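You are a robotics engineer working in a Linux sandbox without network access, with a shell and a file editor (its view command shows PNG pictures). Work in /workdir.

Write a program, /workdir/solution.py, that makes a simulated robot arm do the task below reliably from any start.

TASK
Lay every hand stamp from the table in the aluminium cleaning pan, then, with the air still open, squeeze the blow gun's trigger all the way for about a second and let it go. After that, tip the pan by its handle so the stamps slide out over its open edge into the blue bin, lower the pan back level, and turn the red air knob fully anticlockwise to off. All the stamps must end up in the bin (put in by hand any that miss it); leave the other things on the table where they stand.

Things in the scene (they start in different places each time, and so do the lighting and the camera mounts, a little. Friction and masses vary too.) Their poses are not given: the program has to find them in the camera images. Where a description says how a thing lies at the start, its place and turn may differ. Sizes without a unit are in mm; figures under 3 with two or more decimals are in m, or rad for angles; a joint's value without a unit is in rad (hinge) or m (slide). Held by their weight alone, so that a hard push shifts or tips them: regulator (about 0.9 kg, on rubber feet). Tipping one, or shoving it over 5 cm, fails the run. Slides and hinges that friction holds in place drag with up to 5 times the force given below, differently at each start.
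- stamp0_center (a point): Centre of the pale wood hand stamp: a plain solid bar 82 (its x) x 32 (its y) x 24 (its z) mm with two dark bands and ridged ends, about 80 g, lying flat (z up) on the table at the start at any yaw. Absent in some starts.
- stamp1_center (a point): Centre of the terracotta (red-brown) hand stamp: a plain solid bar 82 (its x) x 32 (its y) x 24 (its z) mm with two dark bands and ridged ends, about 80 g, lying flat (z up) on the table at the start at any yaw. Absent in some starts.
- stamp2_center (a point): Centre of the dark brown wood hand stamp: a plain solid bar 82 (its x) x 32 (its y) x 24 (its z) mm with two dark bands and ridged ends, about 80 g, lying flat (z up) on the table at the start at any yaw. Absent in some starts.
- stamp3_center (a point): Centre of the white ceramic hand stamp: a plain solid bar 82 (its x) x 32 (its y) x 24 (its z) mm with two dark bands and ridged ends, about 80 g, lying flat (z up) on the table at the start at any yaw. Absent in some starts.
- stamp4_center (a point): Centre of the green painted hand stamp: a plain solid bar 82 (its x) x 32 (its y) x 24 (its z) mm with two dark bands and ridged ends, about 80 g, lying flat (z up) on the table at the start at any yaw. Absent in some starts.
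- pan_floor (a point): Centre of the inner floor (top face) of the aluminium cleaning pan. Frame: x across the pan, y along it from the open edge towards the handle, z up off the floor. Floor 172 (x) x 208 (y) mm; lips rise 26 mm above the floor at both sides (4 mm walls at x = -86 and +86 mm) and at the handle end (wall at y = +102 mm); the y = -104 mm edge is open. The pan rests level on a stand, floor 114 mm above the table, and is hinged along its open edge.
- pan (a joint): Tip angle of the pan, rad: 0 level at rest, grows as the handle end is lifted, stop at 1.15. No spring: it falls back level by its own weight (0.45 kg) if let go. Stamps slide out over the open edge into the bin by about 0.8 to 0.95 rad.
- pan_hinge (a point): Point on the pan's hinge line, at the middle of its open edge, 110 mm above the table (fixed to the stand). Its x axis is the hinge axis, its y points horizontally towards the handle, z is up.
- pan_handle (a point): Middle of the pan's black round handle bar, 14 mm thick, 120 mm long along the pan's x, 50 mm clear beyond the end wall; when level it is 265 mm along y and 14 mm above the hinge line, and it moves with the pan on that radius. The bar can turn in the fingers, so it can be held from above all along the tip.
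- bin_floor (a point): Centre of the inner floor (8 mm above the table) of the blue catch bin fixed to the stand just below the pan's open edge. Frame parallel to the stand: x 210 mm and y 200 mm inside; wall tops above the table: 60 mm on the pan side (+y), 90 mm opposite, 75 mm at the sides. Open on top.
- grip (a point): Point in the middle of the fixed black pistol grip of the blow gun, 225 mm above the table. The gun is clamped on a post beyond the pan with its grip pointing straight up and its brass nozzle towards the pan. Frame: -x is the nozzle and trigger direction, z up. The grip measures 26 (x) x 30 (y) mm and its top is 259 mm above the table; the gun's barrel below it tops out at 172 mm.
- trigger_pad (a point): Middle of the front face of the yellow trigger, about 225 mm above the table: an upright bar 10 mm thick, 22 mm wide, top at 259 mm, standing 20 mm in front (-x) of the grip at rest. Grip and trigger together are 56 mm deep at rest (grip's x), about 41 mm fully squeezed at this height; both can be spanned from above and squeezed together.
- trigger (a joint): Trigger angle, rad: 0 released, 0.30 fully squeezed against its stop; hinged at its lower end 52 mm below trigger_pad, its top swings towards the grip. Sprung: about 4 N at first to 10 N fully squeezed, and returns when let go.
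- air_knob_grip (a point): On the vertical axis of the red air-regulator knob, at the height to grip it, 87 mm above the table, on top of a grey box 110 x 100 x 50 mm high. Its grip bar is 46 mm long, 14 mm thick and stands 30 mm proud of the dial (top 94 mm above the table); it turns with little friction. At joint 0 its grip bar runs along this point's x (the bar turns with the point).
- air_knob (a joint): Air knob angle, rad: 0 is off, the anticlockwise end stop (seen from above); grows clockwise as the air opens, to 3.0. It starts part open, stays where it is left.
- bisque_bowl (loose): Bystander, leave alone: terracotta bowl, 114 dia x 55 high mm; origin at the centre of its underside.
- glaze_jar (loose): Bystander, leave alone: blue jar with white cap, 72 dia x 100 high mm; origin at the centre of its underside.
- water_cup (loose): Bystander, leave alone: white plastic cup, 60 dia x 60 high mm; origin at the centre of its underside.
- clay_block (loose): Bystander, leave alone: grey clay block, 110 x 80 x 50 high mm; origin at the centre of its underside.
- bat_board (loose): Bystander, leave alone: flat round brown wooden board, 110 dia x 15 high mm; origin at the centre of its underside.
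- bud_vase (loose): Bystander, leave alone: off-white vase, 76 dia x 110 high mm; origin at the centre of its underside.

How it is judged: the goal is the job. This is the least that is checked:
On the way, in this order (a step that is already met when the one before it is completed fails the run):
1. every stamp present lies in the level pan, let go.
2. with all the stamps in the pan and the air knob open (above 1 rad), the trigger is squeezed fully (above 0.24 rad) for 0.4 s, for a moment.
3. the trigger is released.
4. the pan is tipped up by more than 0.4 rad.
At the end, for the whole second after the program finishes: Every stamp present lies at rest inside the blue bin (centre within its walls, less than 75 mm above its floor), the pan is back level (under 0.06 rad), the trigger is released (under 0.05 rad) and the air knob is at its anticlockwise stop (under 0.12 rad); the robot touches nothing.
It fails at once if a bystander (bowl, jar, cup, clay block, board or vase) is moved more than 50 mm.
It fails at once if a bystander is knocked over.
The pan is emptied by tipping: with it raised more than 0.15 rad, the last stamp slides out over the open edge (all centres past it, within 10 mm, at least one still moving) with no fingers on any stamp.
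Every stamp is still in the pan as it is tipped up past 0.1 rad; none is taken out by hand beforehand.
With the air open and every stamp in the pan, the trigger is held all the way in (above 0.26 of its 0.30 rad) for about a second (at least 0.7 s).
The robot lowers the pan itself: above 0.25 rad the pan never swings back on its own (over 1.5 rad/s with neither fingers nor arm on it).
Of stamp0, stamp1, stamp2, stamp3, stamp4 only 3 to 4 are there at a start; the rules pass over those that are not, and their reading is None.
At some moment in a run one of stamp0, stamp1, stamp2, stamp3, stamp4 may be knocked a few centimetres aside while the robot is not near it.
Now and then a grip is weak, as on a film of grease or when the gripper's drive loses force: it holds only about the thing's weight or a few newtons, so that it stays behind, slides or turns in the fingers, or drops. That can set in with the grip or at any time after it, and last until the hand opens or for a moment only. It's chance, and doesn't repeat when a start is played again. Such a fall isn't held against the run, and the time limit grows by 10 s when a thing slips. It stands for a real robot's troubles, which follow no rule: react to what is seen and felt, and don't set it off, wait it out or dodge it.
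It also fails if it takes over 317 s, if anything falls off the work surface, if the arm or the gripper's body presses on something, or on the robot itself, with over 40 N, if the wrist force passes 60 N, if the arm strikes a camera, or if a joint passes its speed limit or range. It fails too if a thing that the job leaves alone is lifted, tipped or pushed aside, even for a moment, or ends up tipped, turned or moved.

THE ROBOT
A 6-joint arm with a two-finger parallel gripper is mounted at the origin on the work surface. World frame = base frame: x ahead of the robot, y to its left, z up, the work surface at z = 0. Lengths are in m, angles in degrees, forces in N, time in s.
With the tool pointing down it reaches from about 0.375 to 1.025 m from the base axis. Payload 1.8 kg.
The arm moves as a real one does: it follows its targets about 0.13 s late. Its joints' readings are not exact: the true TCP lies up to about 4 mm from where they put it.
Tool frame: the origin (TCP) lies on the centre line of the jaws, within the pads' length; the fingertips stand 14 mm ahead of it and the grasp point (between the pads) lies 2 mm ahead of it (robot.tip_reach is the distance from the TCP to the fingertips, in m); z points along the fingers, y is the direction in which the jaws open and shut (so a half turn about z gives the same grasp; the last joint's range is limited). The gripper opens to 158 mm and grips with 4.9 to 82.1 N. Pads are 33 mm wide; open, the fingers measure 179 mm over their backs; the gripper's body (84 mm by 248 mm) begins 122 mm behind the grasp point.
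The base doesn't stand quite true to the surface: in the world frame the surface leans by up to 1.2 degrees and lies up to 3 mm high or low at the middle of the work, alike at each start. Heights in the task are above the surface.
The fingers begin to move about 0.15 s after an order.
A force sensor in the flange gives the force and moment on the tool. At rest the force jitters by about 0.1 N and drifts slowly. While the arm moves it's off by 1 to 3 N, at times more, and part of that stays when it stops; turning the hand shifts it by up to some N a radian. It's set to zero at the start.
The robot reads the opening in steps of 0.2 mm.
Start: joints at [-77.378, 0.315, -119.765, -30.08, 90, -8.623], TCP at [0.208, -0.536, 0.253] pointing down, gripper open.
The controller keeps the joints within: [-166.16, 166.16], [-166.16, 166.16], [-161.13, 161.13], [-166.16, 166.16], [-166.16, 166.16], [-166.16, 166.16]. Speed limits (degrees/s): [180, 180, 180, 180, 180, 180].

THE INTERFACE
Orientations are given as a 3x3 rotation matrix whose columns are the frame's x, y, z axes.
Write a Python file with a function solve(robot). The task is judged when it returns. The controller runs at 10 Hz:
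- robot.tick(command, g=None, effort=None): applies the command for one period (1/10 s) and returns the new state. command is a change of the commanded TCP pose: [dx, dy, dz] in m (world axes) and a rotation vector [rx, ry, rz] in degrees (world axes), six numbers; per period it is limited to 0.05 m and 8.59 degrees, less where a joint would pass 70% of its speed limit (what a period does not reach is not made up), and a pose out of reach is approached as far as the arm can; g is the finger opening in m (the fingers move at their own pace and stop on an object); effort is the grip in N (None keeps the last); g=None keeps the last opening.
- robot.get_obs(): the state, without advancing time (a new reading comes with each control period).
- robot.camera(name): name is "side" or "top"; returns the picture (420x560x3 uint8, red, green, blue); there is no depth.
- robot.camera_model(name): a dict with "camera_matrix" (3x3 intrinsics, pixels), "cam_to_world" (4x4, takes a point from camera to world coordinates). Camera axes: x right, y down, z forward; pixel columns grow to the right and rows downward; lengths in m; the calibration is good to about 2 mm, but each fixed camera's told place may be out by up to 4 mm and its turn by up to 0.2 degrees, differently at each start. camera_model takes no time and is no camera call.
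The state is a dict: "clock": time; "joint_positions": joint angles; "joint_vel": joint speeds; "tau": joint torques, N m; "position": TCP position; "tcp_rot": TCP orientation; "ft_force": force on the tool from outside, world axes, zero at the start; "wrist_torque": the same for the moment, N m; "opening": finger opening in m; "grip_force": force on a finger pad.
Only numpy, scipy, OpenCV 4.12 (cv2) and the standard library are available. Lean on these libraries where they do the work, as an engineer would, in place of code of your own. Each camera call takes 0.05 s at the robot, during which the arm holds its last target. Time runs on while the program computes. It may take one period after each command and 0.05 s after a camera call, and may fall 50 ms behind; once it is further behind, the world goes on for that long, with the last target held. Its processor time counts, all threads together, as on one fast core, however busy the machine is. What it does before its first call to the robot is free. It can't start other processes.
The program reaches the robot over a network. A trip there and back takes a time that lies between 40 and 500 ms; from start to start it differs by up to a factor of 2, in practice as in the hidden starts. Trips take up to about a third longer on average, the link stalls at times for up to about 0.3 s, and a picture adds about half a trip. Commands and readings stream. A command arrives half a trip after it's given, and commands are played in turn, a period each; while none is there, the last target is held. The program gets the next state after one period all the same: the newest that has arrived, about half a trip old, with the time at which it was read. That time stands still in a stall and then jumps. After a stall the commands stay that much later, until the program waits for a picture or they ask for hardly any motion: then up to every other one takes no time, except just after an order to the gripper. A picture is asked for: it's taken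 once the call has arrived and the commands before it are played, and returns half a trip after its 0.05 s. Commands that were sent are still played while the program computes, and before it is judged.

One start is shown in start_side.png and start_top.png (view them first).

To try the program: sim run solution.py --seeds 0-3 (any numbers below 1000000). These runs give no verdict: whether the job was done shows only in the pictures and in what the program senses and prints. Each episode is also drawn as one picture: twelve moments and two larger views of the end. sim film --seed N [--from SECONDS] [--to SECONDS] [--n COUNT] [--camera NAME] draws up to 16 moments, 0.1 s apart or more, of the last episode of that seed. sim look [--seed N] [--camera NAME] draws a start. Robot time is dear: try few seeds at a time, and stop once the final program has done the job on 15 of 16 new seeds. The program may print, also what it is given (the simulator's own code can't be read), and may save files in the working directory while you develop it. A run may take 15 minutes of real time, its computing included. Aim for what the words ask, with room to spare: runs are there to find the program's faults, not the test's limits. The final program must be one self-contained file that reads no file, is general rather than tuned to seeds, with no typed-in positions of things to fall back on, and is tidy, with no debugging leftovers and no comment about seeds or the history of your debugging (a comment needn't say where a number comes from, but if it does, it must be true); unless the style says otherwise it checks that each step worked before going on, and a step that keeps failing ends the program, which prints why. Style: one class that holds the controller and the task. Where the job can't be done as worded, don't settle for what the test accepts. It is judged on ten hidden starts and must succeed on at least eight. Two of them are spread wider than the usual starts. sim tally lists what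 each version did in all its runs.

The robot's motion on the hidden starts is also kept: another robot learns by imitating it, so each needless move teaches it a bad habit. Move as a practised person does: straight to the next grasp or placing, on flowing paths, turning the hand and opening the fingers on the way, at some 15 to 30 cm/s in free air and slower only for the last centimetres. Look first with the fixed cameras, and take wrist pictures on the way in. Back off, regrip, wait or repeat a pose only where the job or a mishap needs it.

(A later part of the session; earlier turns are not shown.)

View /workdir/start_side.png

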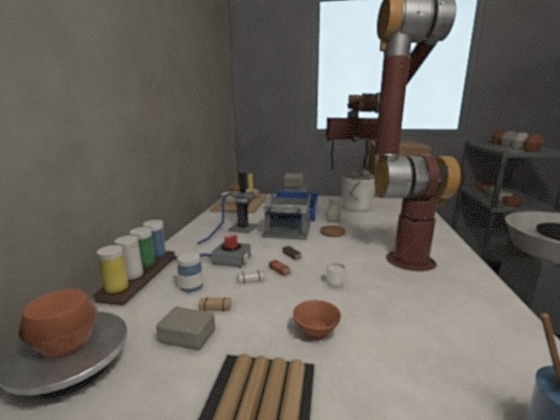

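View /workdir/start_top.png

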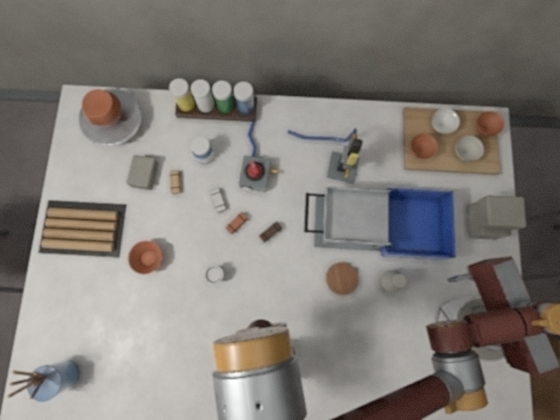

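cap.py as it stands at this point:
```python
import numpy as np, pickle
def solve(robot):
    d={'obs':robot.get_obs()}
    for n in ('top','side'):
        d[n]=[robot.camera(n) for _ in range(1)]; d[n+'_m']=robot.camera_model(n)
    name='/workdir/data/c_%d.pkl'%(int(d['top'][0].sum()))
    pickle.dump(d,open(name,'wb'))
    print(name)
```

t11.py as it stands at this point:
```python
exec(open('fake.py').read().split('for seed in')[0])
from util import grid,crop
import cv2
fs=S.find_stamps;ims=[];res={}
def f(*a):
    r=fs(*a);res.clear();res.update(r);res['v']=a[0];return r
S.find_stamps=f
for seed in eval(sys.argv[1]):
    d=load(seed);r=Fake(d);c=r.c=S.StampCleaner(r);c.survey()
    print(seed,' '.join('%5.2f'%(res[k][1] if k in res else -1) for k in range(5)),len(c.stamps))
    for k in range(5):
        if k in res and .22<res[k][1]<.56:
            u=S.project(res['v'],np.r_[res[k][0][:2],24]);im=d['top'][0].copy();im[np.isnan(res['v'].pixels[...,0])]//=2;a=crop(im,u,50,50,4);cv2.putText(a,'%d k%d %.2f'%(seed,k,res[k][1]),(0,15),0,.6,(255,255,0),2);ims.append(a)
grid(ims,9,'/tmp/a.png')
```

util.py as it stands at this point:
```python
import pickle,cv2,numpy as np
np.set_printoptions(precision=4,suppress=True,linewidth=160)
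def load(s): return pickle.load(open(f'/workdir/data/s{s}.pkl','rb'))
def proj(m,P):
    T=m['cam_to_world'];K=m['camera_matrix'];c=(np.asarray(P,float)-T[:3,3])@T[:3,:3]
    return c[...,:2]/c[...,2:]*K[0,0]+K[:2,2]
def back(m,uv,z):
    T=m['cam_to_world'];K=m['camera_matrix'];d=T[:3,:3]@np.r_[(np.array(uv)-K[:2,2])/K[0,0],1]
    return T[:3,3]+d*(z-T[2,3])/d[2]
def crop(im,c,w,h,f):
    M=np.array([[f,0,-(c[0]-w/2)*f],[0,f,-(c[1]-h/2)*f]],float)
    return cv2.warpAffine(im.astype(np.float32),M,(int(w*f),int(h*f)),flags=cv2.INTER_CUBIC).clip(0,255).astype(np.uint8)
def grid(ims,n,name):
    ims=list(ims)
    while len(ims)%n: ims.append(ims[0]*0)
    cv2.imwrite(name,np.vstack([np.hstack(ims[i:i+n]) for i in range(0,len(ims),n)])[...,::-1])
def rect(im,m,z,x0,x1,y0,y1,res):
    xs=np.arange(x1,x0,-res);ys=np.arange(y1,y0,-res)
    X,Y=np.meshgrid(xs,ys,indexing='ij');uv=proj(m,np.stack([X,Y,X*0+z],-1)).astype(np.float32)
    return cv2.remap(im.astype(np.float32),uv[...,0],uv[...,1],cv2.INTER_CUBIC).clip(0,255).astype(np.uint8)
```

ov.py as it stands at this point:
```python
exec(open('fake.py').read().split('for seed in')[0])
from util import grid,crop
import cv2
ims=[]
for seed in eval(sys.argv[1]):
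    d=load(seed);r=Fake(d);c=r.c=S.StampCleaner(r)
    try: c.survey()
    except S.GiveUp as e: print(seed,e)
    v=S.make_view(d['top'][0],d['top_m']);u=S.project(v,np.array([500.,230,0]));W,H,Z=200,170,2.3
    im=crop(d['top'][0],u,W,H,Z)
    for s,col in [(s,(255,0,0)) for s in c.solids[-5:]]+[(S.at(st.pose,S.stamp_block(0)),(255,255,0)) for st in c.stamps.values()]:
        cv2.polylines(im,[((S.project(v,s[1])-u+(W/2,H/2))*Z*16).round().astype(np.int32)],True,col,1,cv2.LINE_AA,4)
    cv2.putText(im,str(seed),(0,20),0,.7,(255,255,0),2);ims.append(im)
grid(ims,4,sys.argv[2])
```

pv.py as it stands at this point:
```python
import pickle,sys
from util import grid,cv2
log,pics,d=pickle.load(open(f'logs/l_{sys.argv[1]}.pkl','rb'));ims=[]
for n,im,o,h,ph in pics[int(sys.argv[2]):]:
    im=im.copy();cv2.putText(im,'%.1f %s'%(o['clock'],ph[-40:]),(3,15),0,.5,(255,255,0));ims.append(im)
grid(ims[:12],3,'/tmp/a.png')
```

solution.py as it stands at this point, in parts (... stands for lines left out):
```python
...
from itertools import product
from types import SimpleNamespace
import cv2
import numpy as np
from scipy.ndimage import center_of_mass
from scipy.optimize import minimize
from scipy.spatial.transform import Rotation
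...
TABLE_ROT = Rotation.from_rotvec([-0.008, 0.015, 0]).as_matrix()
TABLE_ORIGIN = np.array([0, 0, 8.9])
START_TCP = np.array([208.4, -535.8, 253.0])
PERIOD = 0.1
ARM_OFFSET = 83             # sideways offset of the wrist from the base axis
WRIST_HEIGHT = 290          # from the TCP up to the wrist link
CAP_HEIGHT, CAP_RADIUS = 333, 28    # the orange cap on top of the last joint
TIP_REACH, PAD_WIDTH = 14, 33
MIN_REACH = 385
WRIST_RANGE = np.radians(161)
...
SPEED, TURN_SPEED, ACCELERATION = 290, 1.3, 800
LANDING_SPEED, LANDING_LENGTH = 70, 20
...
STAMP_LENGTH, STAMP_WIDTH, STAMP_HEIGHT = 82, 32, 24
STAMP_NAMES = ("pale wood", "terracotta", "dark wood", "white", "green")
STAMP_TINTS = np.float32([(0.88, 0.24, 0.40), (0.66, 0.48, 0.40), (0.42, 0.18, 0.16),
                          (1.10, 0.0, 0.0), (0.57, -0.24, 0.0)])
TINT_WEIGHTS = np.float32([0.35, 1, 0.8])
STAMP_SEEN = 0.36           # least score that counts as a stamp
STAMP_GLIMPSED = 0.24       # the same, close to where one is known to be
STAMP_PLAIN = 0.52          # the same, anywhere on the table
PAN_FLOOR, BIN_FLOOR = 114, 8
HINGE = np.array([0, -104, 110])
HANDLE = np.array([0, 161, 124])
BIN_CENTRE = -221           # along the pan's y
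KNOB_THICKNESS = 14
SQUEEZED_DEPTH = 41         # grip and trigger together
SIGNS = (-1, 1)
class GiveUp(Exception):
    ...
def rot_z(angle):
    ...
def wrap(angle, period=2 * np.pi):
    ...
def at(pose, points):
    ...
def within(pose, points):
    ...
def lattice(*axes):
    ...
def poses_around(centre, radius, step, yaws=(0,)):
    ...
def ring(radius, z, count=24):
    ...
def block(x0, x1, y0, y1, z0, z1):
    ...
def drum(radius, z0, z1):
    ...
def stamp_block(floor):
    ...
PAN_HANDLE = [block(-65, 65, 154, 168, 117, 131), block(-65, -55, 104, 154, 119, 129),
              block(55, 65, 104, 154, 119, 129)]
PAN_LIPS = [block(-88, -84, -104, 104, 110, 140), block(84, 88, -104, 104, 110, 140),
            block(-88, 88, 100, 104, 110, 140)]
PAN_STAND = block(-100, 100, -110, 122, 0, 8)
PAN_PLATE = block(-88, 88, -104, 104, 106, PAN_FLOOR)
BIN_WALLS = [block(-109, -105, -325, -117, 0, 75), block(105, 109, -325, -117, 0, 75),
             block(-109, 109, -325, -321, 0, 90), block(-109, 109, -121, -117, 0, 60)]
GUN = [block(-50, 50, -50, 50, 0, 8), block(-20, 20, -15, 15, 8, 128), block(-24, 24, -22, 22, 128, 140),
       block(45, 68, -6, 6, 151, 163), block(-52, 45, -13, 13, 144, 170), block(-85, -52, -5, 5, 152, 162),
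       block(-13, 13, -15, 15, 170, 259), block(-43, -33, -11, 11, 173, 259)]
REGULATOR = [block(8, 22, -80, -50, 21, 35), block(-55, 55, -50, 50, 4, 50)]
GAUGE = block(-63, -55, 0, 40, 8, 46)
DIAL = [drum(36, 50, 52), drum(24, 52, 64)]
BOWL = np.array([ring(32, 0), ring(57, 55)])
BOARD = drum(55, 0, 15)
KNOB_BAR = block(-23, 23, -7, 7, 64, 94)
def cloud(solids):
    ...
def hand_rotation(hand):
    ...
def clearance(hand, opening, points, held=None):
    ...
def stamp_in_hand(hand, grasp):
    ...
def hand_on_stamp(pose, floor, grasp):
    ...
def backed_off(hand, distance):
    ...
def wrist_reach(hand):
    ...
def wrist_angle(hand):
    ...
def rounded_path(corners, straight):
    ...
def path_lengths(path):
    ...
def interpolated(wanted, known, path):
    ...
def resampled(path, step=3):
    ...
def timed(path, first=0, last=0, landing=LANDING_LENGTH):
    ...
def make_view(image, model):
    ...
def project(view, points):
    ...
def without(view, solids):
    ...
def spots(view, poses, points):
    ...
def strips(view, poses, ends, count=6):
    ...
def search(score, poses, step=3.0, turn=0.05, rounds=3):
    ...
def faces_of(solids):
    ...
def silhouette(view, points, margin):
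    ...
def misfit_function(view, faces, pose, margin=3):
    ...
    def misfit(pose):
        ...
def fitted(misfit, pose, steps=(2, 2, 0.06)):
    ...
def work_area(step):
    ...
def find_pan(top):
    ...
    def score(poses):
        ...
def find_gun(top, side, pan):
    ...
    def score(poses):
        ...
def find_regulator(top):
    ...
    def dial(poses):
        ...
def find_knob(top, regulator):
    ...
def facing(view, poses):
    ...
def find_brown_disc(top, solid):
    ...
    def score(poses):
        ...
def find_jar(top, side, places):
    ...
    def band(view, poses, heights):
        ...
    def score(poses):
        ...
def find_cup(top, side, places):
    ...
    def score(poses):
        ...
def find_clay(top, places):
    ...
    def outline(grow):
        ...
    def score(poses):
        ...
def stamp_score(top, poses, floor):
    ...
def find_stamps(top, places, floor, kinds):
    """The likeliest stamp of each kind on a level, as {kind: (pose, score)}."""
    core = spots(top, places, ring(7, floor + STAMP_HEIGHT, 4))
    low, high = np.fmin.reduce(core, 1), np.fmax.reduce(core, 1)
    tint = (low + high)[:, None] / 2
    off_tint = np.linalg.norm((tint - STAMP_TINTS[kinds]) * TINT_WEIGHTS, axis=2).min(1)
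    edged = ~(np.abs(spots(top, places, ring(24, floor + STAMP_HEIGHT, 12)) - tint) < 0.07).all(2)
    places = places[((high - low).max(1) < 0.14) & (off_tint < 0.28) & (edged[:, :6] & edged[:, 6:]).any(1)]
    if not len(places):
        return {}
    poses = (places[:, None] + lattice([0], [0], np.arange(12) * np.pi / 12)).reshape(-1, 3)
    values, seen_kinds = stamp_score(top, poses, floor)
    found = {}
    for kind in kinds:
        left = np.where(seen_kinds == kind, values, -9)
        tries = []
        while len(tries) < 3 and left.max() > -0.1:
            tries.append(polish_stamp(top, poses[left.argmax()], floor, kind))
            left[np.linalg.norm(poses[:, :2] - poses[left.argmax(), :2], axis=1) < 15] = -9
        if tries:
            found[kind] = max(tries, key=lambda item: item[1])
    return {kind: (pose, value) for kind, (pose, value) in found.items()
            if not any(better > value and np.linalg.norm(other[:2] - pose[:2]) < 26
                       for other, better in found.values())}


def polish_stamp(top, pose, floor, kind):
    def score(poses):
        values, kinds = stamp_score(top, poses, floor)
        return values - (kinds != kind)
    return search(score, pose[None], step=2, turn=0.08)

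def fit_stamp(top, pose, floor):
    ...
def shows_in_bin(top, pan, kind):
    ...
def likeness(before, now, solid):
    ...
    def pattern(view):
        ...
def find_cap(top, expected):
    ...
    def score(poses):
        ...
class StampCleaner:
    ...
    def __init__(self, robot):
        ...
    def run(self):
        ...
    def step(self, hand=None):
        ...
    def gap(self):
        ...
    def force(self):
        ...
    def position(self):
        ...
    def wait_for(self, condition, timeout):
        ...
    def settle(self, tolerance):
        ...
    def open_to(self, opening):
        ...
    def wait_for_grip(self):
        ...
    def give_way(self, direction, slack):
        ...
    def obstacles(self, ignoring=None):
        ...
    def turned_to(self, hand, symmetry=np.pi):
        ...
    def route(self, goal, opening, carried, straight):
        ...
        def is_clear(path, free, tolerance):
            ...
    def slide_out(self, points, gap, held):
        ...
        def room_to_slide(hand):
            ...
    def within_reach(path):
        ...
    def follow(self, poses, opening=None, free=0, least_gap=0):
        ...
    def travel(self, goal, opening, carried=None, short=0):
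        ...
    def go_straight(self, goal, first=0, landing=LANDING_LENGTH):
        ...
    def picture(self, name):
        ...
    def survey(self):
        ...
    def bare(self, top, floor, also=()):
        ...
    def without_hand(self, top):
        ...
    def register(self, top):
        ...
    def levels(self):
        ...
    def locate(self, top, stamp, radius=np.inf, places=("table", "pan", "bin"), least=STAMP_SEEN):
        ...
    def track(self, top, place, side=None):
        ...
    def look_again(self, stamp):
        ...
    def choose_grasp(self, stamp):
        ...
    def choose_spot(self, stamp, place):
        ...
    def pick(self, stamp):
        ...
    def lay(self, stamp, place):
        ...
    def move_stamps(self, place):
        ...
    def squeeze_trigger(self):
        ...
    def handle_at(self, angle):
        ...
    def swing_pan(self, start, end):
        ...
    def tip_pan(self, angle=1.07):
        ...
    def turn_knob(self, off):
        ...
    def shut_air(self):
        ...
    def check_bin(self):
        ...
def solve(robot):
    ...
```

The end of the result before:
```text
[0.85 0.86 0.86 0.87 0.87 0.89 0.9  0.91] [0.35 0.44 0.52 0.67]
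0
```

```bash
cd /workdir && export OPENBLAS_NUM_THREADS=1; sim run cap.py --seeds 300-339 > cap2.log; python3 - <<'E'
import re,os
t=open('cap2.log').read()
for s,f in re.findall(r'seed (\d+): ran.*?(/workdir/data/c_\d+.pkl)',t,re.S): os.rename(f,f'data/s{s}.pkl')
E
python3 t11.py 'range(300,340)' | paste - -;  python3 fake.py 'range(300,340)' pan | sed 's/ \]/]/' | awk '{print $1,$2,$5,$6,$9,gsub(/>/,""),($0~/GIVEUP/?$0:"")}' | paste - - - -
sed -i 's/np.array(\[500.,230,0\]));W,H,Z=200,170,2.3/np.array([500.,90,0]));W,H,Z=270,180,1.8/; s/for s in c.solids\[-5:\]\]/for s in c.solids[-5:]+c.solids[:1]+[S.at(c.gun,S.GUN[-1]),S.at(c.knob,S.KNOB_BAR),S.at(c.regulator,S.REGULATOR[1])]]/' ov.py; python3 ov.py 'range(300,320)' /tmp/b.png; python3 ov.py 'range(320,340)' /tmp/c.png
```

View /tmp/b.png

View /tmp/c.png

```text
300  0.80  0.62  0.71  0.67 -1.00 4	301  0.81  0.71  0.87 -1.00 -1.00 3
302  0.88 -1.00  0.82  0.87  0.92 4	303  0.87  0.70  0.11  0.75 -1.00 3
304  0.67 -1.00  0.54  0.59  0.67 4	305  0.90  0.80  0.81 -1.00  0.88 4
306  0.83  0.68  0.21  0.69 -1.00 3	307  0.92  0.67  0.70  0.81 -1.00 4
308  0.91  0.75  0.22  0.20  0.88 3	309  0.87 -1.00  0.66  0.73  0.86 4
310 -1.00  0.79  0.14  0.86  0.88 3	311  0.14  0.33  0.15  0.66  0.82 3
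312  0.83  0.73  0.75  0.74 -1.00 4	313  0.83 -1.00  0.39  0.86 -1.00 3
314 -0.07  0.75  0.60  0.75  0.79 4	315 -1.00  0.72  0.24  0.84  0.79 3
316  0.82 -0.02  0.83 -1.00  0.93 3	317  0.81  0.66  0.65 -1.00 -1.00 3
318 -0.07  0.66  0.58  0.64 -1.00 3	319  0.94  0.05  0.13  0.85  0.87 3
320 -1.00  0.26  0.65  0.72  0.87 3	321 -1.00  0.75  0.15  0.52  0.96 3
322  0.85  0.02  0.65  0.62  0.65 4	323  0.90 -1.00  0.81  0.74  0.87 4
324 -1.00  0.73  0.09  0.69  0.85 3	325  0.86  0.74  0.69 -1.00  0.79 4
326  0.87  0.78  0.09 -1.00  0.84 3	327  0.89  0.15  0.65 -1.00  0.90 3
328 -1.00  0.74  0.85  0.91  0.89 4	329  0.81 -0.04  0.63 -1.00  0.74 3
330  0.88  0.76  0.85 -1.00 -1.00 3	331  0.87 -1.00  0.70  0.74 -1.00 3
332  0.83  0.69  0.65  0.87 -1.00 4	
300 t43 r408 q91 0.27 4 	301 t37 r408 q148 0.24 3 	302 t41 r408 q145 0.35 4 	303 t35 r408 q101 0.16 3 
304 t44 r367 q108 0.28 4 	305 t42 r408 q133 0.33 4 	306 t36 r408 q161 0.2 3 	307 t45 r408 q137 0.33 4 
308 t35 r448 q126 0.16 3 	309 t44 r408 q149 0.31 4 	310 t38 r398 q156 0.15 3 	311 t39 r408 q152 0.33 3 
312 t42 r408 q151 0.36 4 	313 t37 r397 q161 0.94 3 	314 t44 r408 q146 0.32 4 	315 t37 r408 q140 0.16 3 
316 t35 r408 q86 0.16 3 	the knob's not reached:  0 	317 t41 r408 q162 0.18 3 	318 t35 r408 q116 0.16 3 
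319 t35 r378 q70 0.74 3 	320 t38 r408 q131 0.17 3 	321 t37 r408 q161 0.16 3 	322 t44 r408 q121 0.35 4 
323 t46 r420 q160 0.31 4 	324 t36 r408 q94 0.2 3 	325 t42 r413 q118 0.32 4 	326 t36 r422 q129 0.17 3 
327 t37 r408 q122 0.17 3 	328 t45 r408 q143 0.26 4 	329 t37 r424 q119 0.17 3 	330 t36 r408 q154 0.17 3 
331 t36 r408 q140 0.2 3 	332 t45 r424 q148 0.34 4 	333 t0 r9000000000 q0 GIVEUP 0 333 t0 [0. 0.] r9000000000 q0 cpu [] GIVEUP the pan is not to be seen	334 t37 r444 q153 0.2 3 
335 t37 ] r408 [0.89 3 	336 t37 r408 q106 0.15 3 	337 t42 r408 q112 0.33 4 	338 t42 r399 q111 0.58 4 
339 t44 r419 q148 0.31 4 			
333 the pan is not to be seen
Traceback (most recent call last):
  File "/workdir/t11.py", line 9, in <module>
    d=load(seed);r=Fake(d);c=r.c=S.StampCleaner(r);c.survey()
                                                   ~~~~~~~~^^
  File "/workdir/solution.py", line 813, in survey
    self.pan = find_pan(top)
               ~~~~~~~~^^^^^
  File "/workdir/solution.py", line 385, in find_pan
    raise GiveUp("the pan is not to be seen")
solution.GiveUp: the pan is not to be seen
Traceback (most recent call last):
  File "/workdir/ov.py", line 11, in <module>
    for s,col in [(s,(255,0,0)) for s in c.solids[-5:]+c.solids[:1]+[S.at(c.gun,S.GUN[-1]),S.at(c.knob,S.KNOB_BAR),S.at(c.regulator,S.REGULATOR[1])]]+[(S.at(st.pose,S.stamp_block(0)),(255,255,0)) for st in c.stamps.values()]:
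                                         ^^^^^^^^
AttributeError: 'StampCleaner' object has no attribute 'solids'
```

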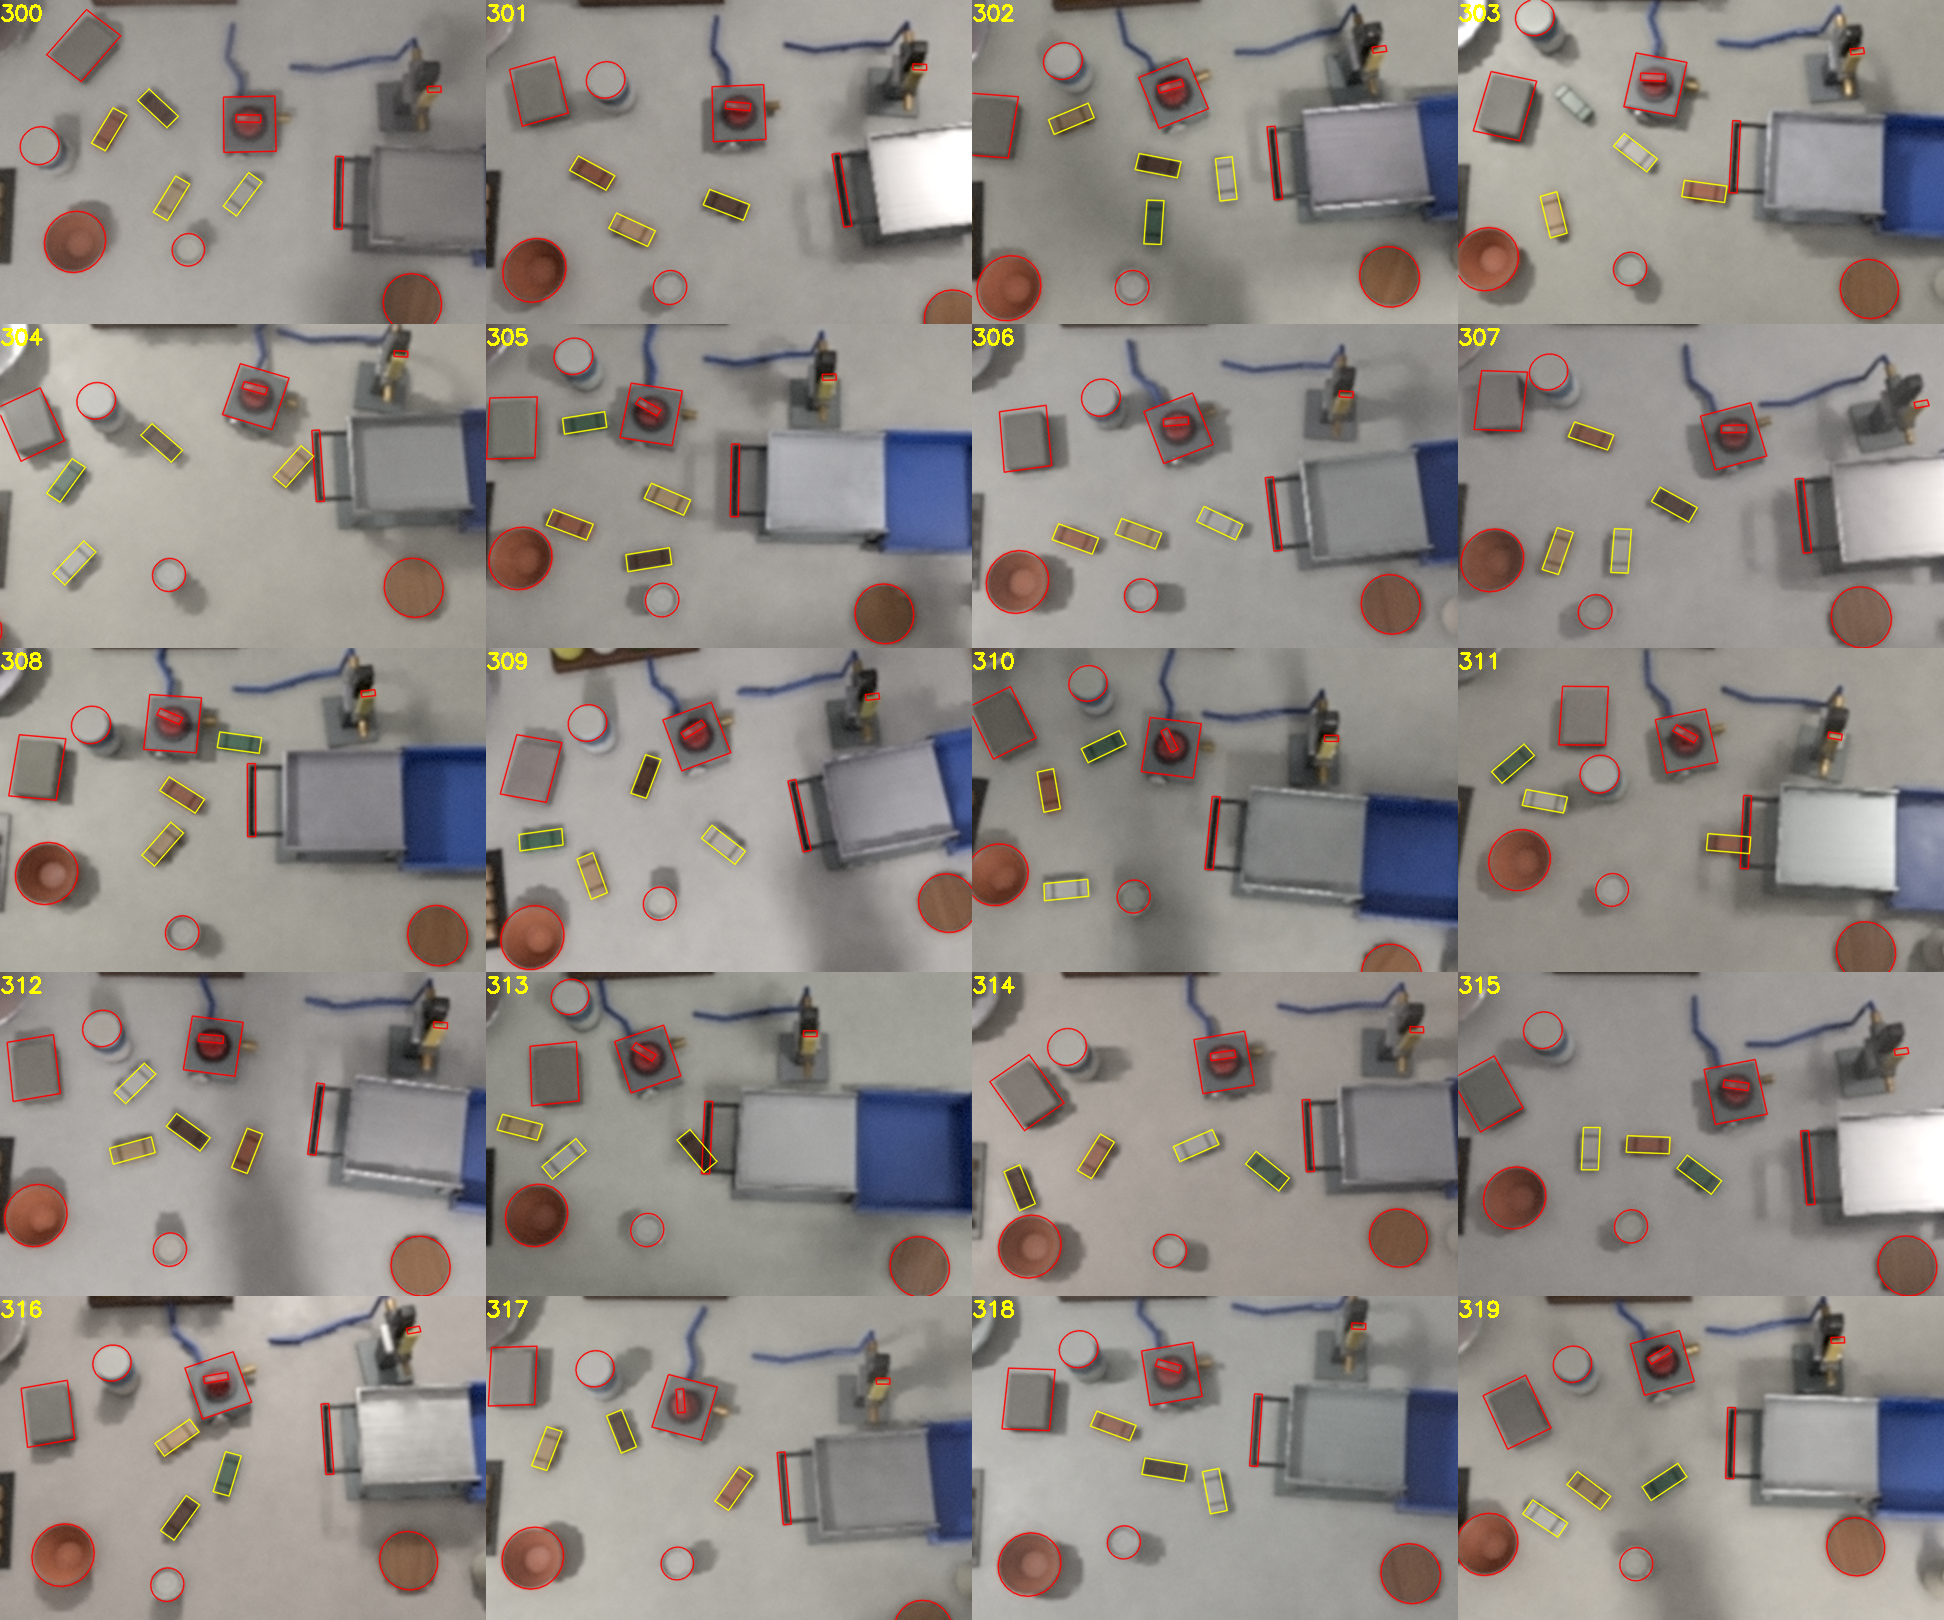

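```text
The path /tmp/c.png does not exist. Please provide a valid path.
```

```bash
cd /workdir && export OPENBLAS_NUM_THREADS=1; cat > t21.py <<'E'
exec(open('fake.py').read().split('for seed in')[0])
from solution import *
from util import crop,grid
import cv2
ims=[]
def draw(d,nm,P,solids,W=70,Z=4.5,tag=''):
    v=make_view(d[nm][0],d[nm+'_m']);u=project(v,np.array(P,float));a=crop(d[nm][0],u,W,W,Z)
    for s in solids: cv2.polylines(a,[cv2.convexHull(((project(v,s.reshape(-1,3))-u+W/2)*Z).round().astype(np.int32))],True,(255,0,0))
    cv2.putText(a,tag,(0,15),0,.6,(255,255,0),2);ims.append(cv2.resize(a,(315,315)))
for s in (307,315,316,314):
    d=load(s);c=S.StampCleaner(Fake(d));c.survey();print(s,c.gun,c.pan)
    draw(d,'top',at(c.gun,(0,0,200)),[],tag=str(s));draw(d,'top',at(c.gun,(0,0,200)),[at(c.gun,x) for x in GUN[-2:]]);draw(d,'side',at(c.gun,(0,0,200)),[at(c.gun,x) for x in GUN[-2:]])
d=load(317);c=S.StampCleaner(Fake(d));c.survey();print(c.knob,c.regulator);draw(d,'top',at(c.knob,(0,0,80)),[],35,9);draw(d,'top',at(c.knob,(0,0,80)),[at(c.knob,KNOB_BAR)],35,9);draw(d,'side',at(c.knob,(0,0,80)),[at(c.knob,KNOB_BAR)],35,9)
draw(load(333),'top',(480,-200,100),[],210,1.5,'333');draw(load(303),'top',(600,330,24),[],tag='303');draw(load(304),'top',(400,400,24),[],210,1.5,tag='304')
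grid(ims,6,'/tmp/a.png')
E
python3 t21.py; python3 ov.py '[*range(320,333),*range(334,340)]' /tmp/c.png
```

View /tmp/a.png

View /tmp/c.png

```text
307 [ 618.0772 -261.3484    0.2003] [ 439.4197 -253.8292    0.1063]
315 [ 620.9836 -234.3491    0.1369] [ 426.4611 -261.8267    0.0678]
316 [ 684.9255 -205.2251    0.1378] [ 503.2292 -229.0908    0.0149]
314 [ 652.6312 -253.1184   -0.0384] [ 473.     -241.72      0.0259]
[591.0286 176.78     0.0982] [591.7989 174.7533  -0.2613]
```

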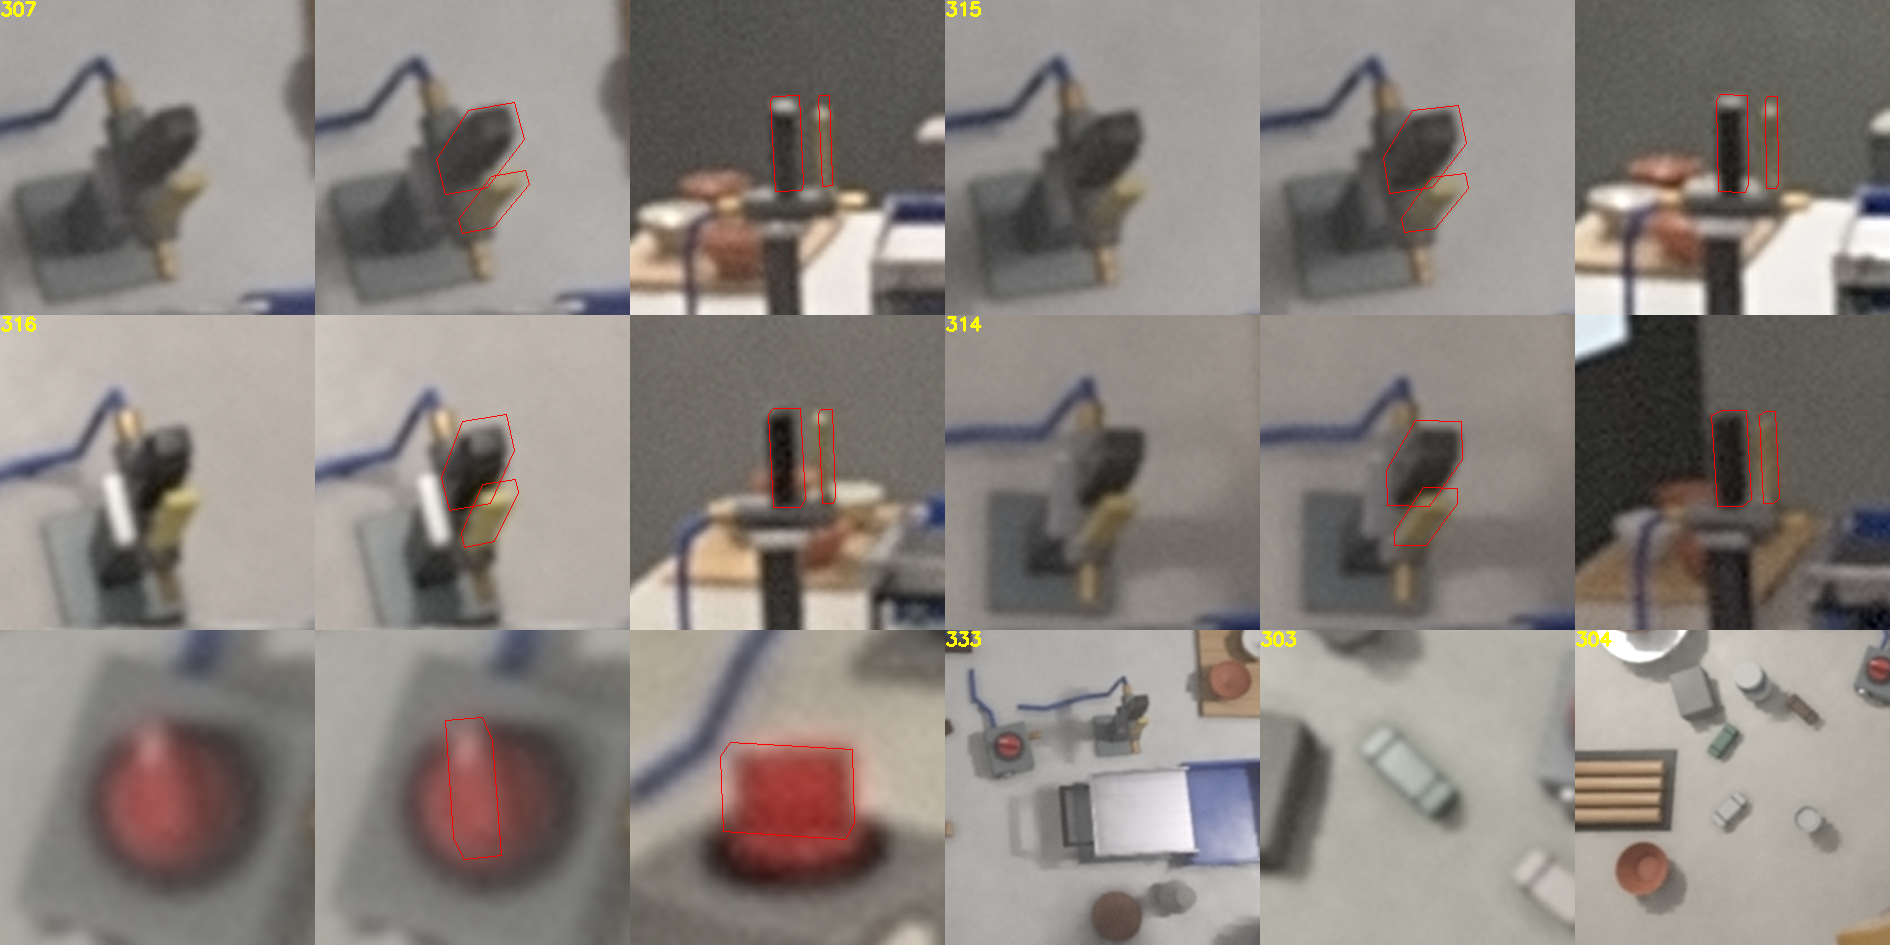

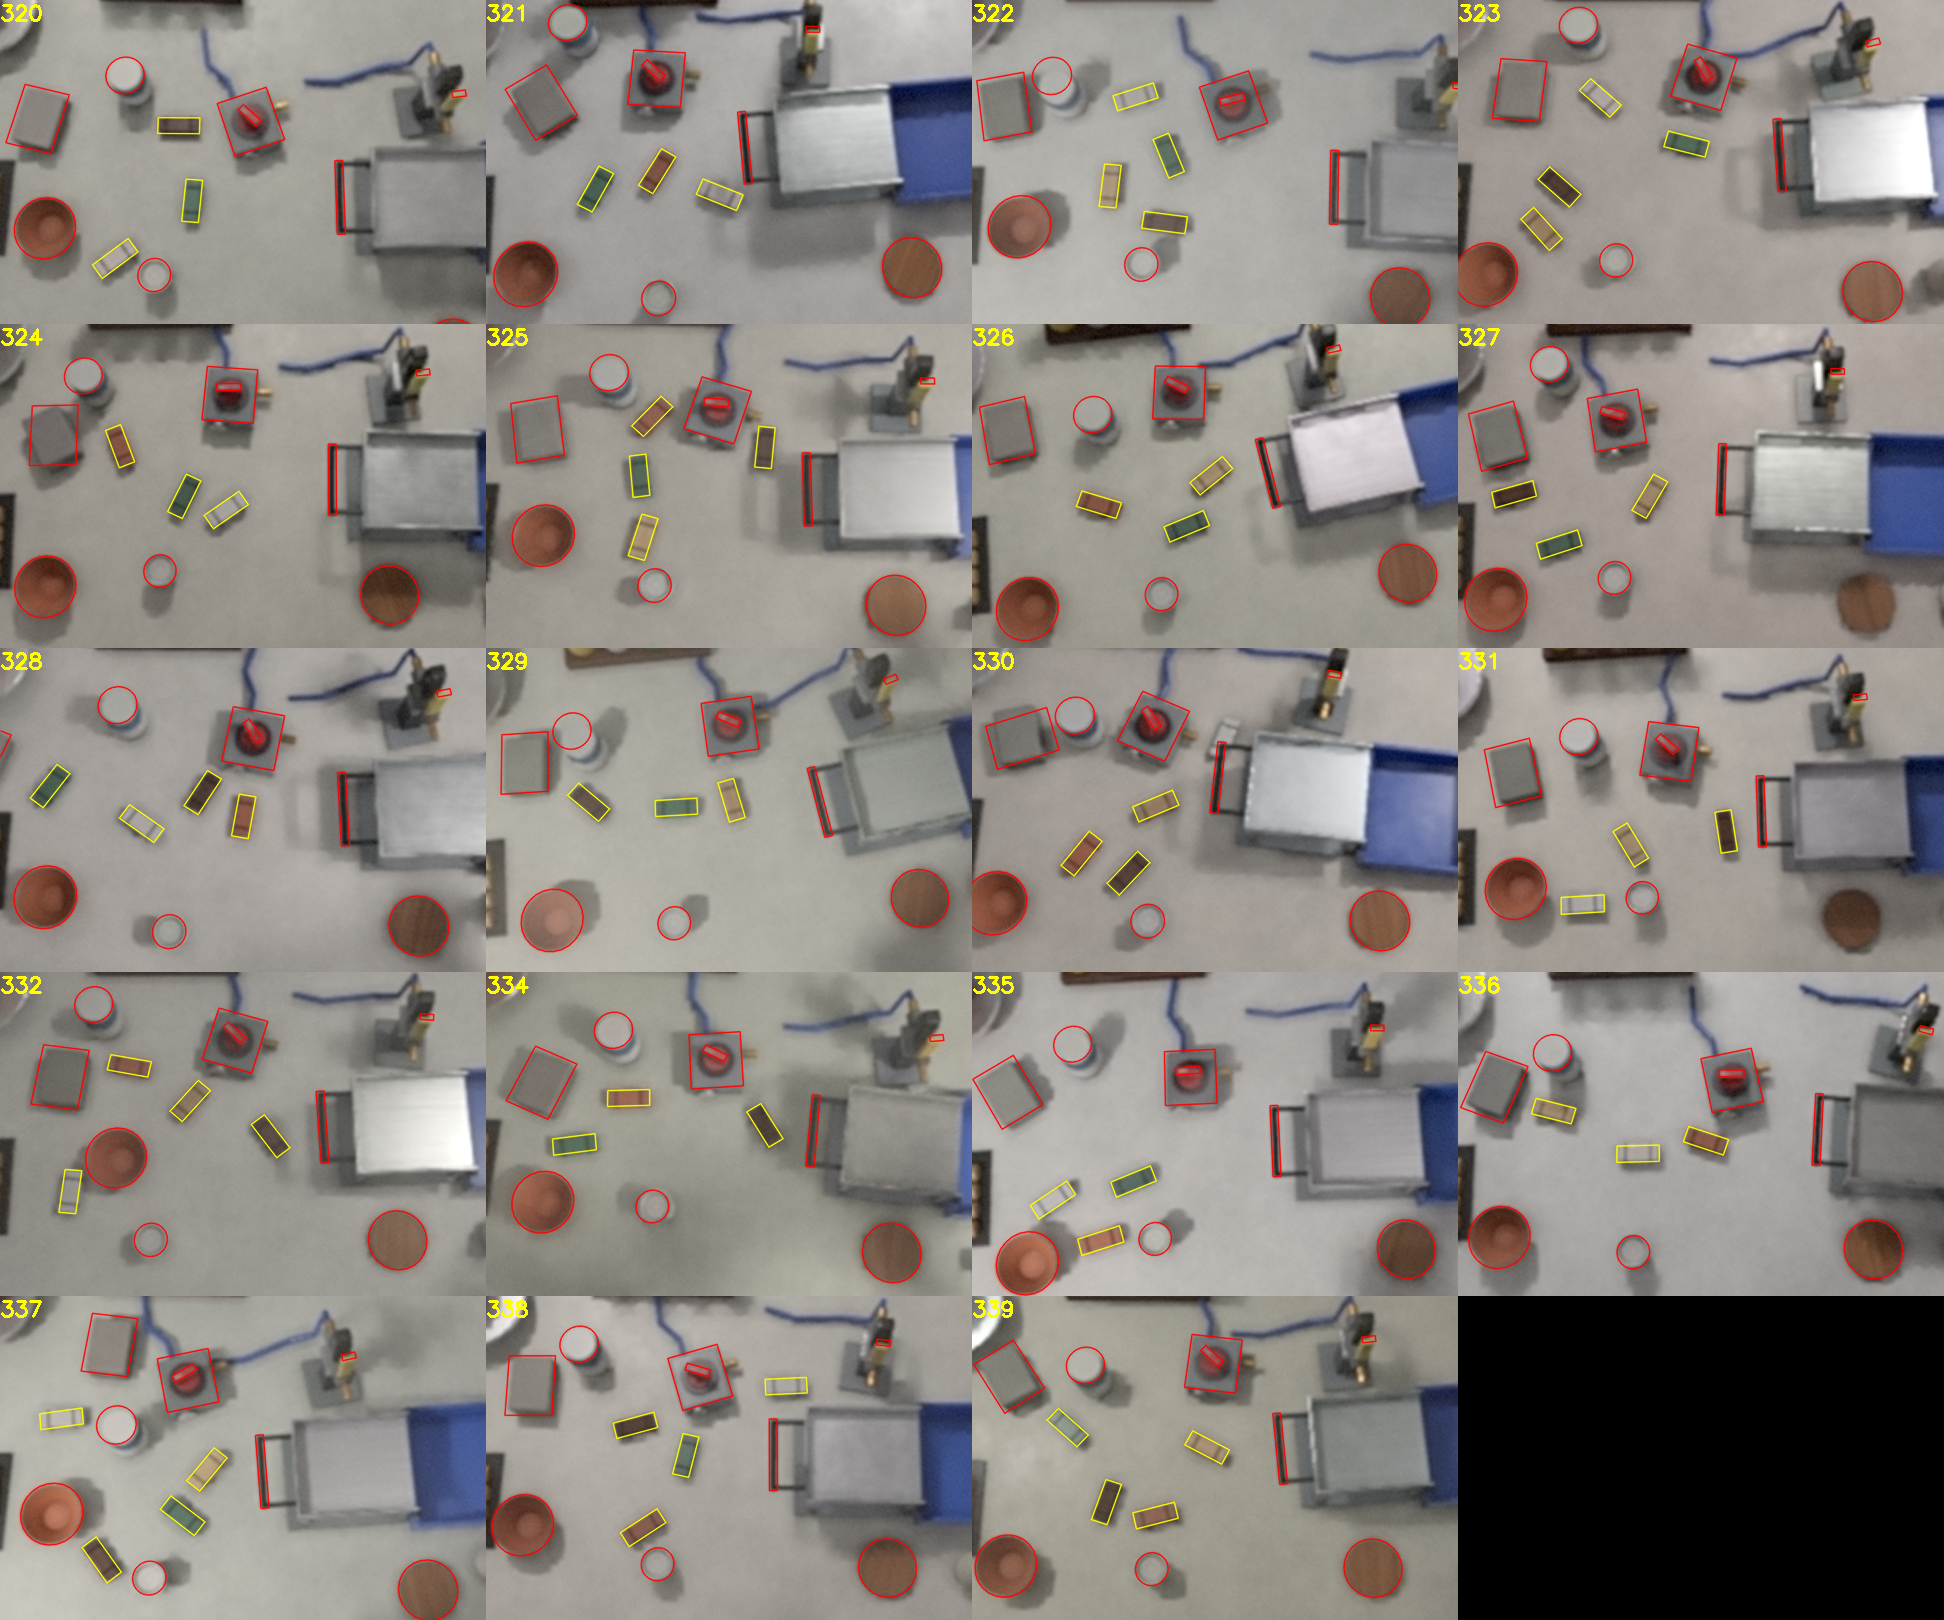

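```bash
cd /workdir && export OPENBLAS_NUM_THREADS=1; cat > t22.py <<'E'
exec(open('fake.py').read().split('for seed in')[0])
from solution import *
import pickle,sys
np.set_printoptions(precision=2)
SEEDS=[*range(32),105,106,107,*range(200,240),*range(300,340)]
se=S.search;vals={}
def sr(*a,**k):
    r=se(*a,**k);vals.setdefault(sys._getframe(1).f_code.co_name,[]).append((r[1],seed));return r
S.search=sr;out={}
for seed in SEEDS:
    d=load(seed);c=S.StampCleaner(Fake(d))
    try: c.survey()
    except GiveUp as e: print(seed,e);continue
    c.robot=None;out[seed]=c
    top=make_view(d['top'][0],d['top_m']);pl=work_area(10)
    b=-spots(top,pl,np.vstack([ring(40,40,8),ring(80,40,8)]))[...,2]
    vals.setdefault('binoff',[])
    e=[np.linalg.norm(pl[(q:=b.clip(0,cl).mean(1))>0.95*q.max()].mean(0)[:2]-at(c.pan,(0,BIN_CENTRE,0))[:2]) for cl in (.45,.2)]
    vals['binoff'].append((-e[0],seed));vals.setdefault('binoff2',[]).append((-e[1],seed))
    bd=c.solids[-4][1].mean(0)
    if within(c.pan,bd)[1]>100 or bd[0]>450: print(seed,'board',bd)
for k,v in vals.items():
    if k!='polish_stamp': v=np.array(sorted(v));print(k,v[:7,0],v[:7,1].astype(int),np.median(v[:,0]).round(2))
pickle.dump(out,open('/tmp/all.pkl','wb'))
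for k in range(5):
    T=[]
    for s,c in out.items():
        if k in c.stamps:
            d=load(s);T.append([*spots(make_view(d['top'][0],d['top_m']),c.stamps[k].pose,lattice([-14,0,14],[-9,0,9],[24]))[0].mean(0),s])
    T=np.array(T);print(k,len(T));print(T[np.argsort(-T[:,0])][:4].tolist() and T[np.argsort(-T[:,0])][:4])
d=load(303);top=make_view(d['top'][0],d['top_m']);p,v=search(lambda q:stamp_score(top,q,0)[0],poses_around((590,330),40,4,np.arange(0,3.1,.2)));print(p,v,stamp_score(top,p[None],0),spots(top,p,lattice([-14,0,14],[-9,0,9],[24]))[0].mean(0))
E
python3 t22.py
```

```text
228 board [ 769.2 -521.    15. ]
232 board [ 763.2 -516.8   15. ]
327 board [ 762. -524.   15.]
331 board [ 766.8 -524.    15. ]
333 the pan is not to be seen
find_pan [0.58 0.61 0.71 0.76 0.78 0.86 0.86] [333 220 219 315 307 301 332] 1.56
find_gun [0.16 0.24 0.24 0.28 0.29 0.37 0.38] [227 307 220 306 206 329 315] 0.64
find_regulator [0.36 0.4  0.42 0.45 0.45 0.46 0.47] [209 224 213  21  19 222 231] 0.7
find_brown_disc [0.13 0.13 0.14 0.14 0.14 0.15 0.15] [227 317  17 209 335 331  14] 0.25
find_jar [0.49 0.52 0.52 0.53 0.54 0.57 0.57] [311 218  28 224 215 238 304] 0.79
find_clay [0.11 0.11 0.12 0.12 0.12 0.13 0.13] [ 12  16 208  29 212  27 307] 0.18
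find_cup [0.06 0.07 0.08 0.08 0.09 0.09 0.09] [ 31 319 334 203 310   4 214] 0.12
binoff [-31.12 -23.37 -23.24 -23.24 -23.18 -22.15 -21.45] [228 301 336 221 329 226 202] -14.49
binoff2 [-60.61 -40.26 -38.56 -33.18 -25.42 -24.61 -24.16] [326 218 330 323 307 226 214] -11.21
0 87
[[  1.04   0.27   0.42 212.  ]
 [  1.02   0.19   0.38 204.  ]
 [  1.01   0.26   0.43  25.  ]
 [  1.01   0.28   0.41 303.  ]]
1 74
[[  0.89   0.51   0.43 212.  ]
 [  0.83   0.51   0.43 222.  ]
 [  0.8    0.61   0.49 334.  ]
 [  0.79   0.56   0.48 229.  ]]
2 84
[[  0.62   0.11   0.1  304.  ]
 [  0.62   0.18   0.14 235.  ]
 [  0.57   0.15   0.13 322.  ]
 [  0.56   0.15   0.13 231.  ]]
3 76
[[  1.28  -0.01  -0.02 310.  ]
 [  1.22   0.02  -0.11 238.  ]
 [  1.21   0.01  -0.1   28.  ]
 [  1.19   0.03  -0.01 303.  ]]
4 76
[[  0.97  -0.18  -0.08 339.  ]
 [  0.79  -0.23  -0.01 222.  ]
 [  0.78  -0.2   -0.03 304.  ]
 [  0.72  -0.16   0.01  17.  ]]
[615.2  340.08   0.82] 0.24623261392116547 (array([0.25]), array([3])) [ 1.14 -0.1  -0.05]
```

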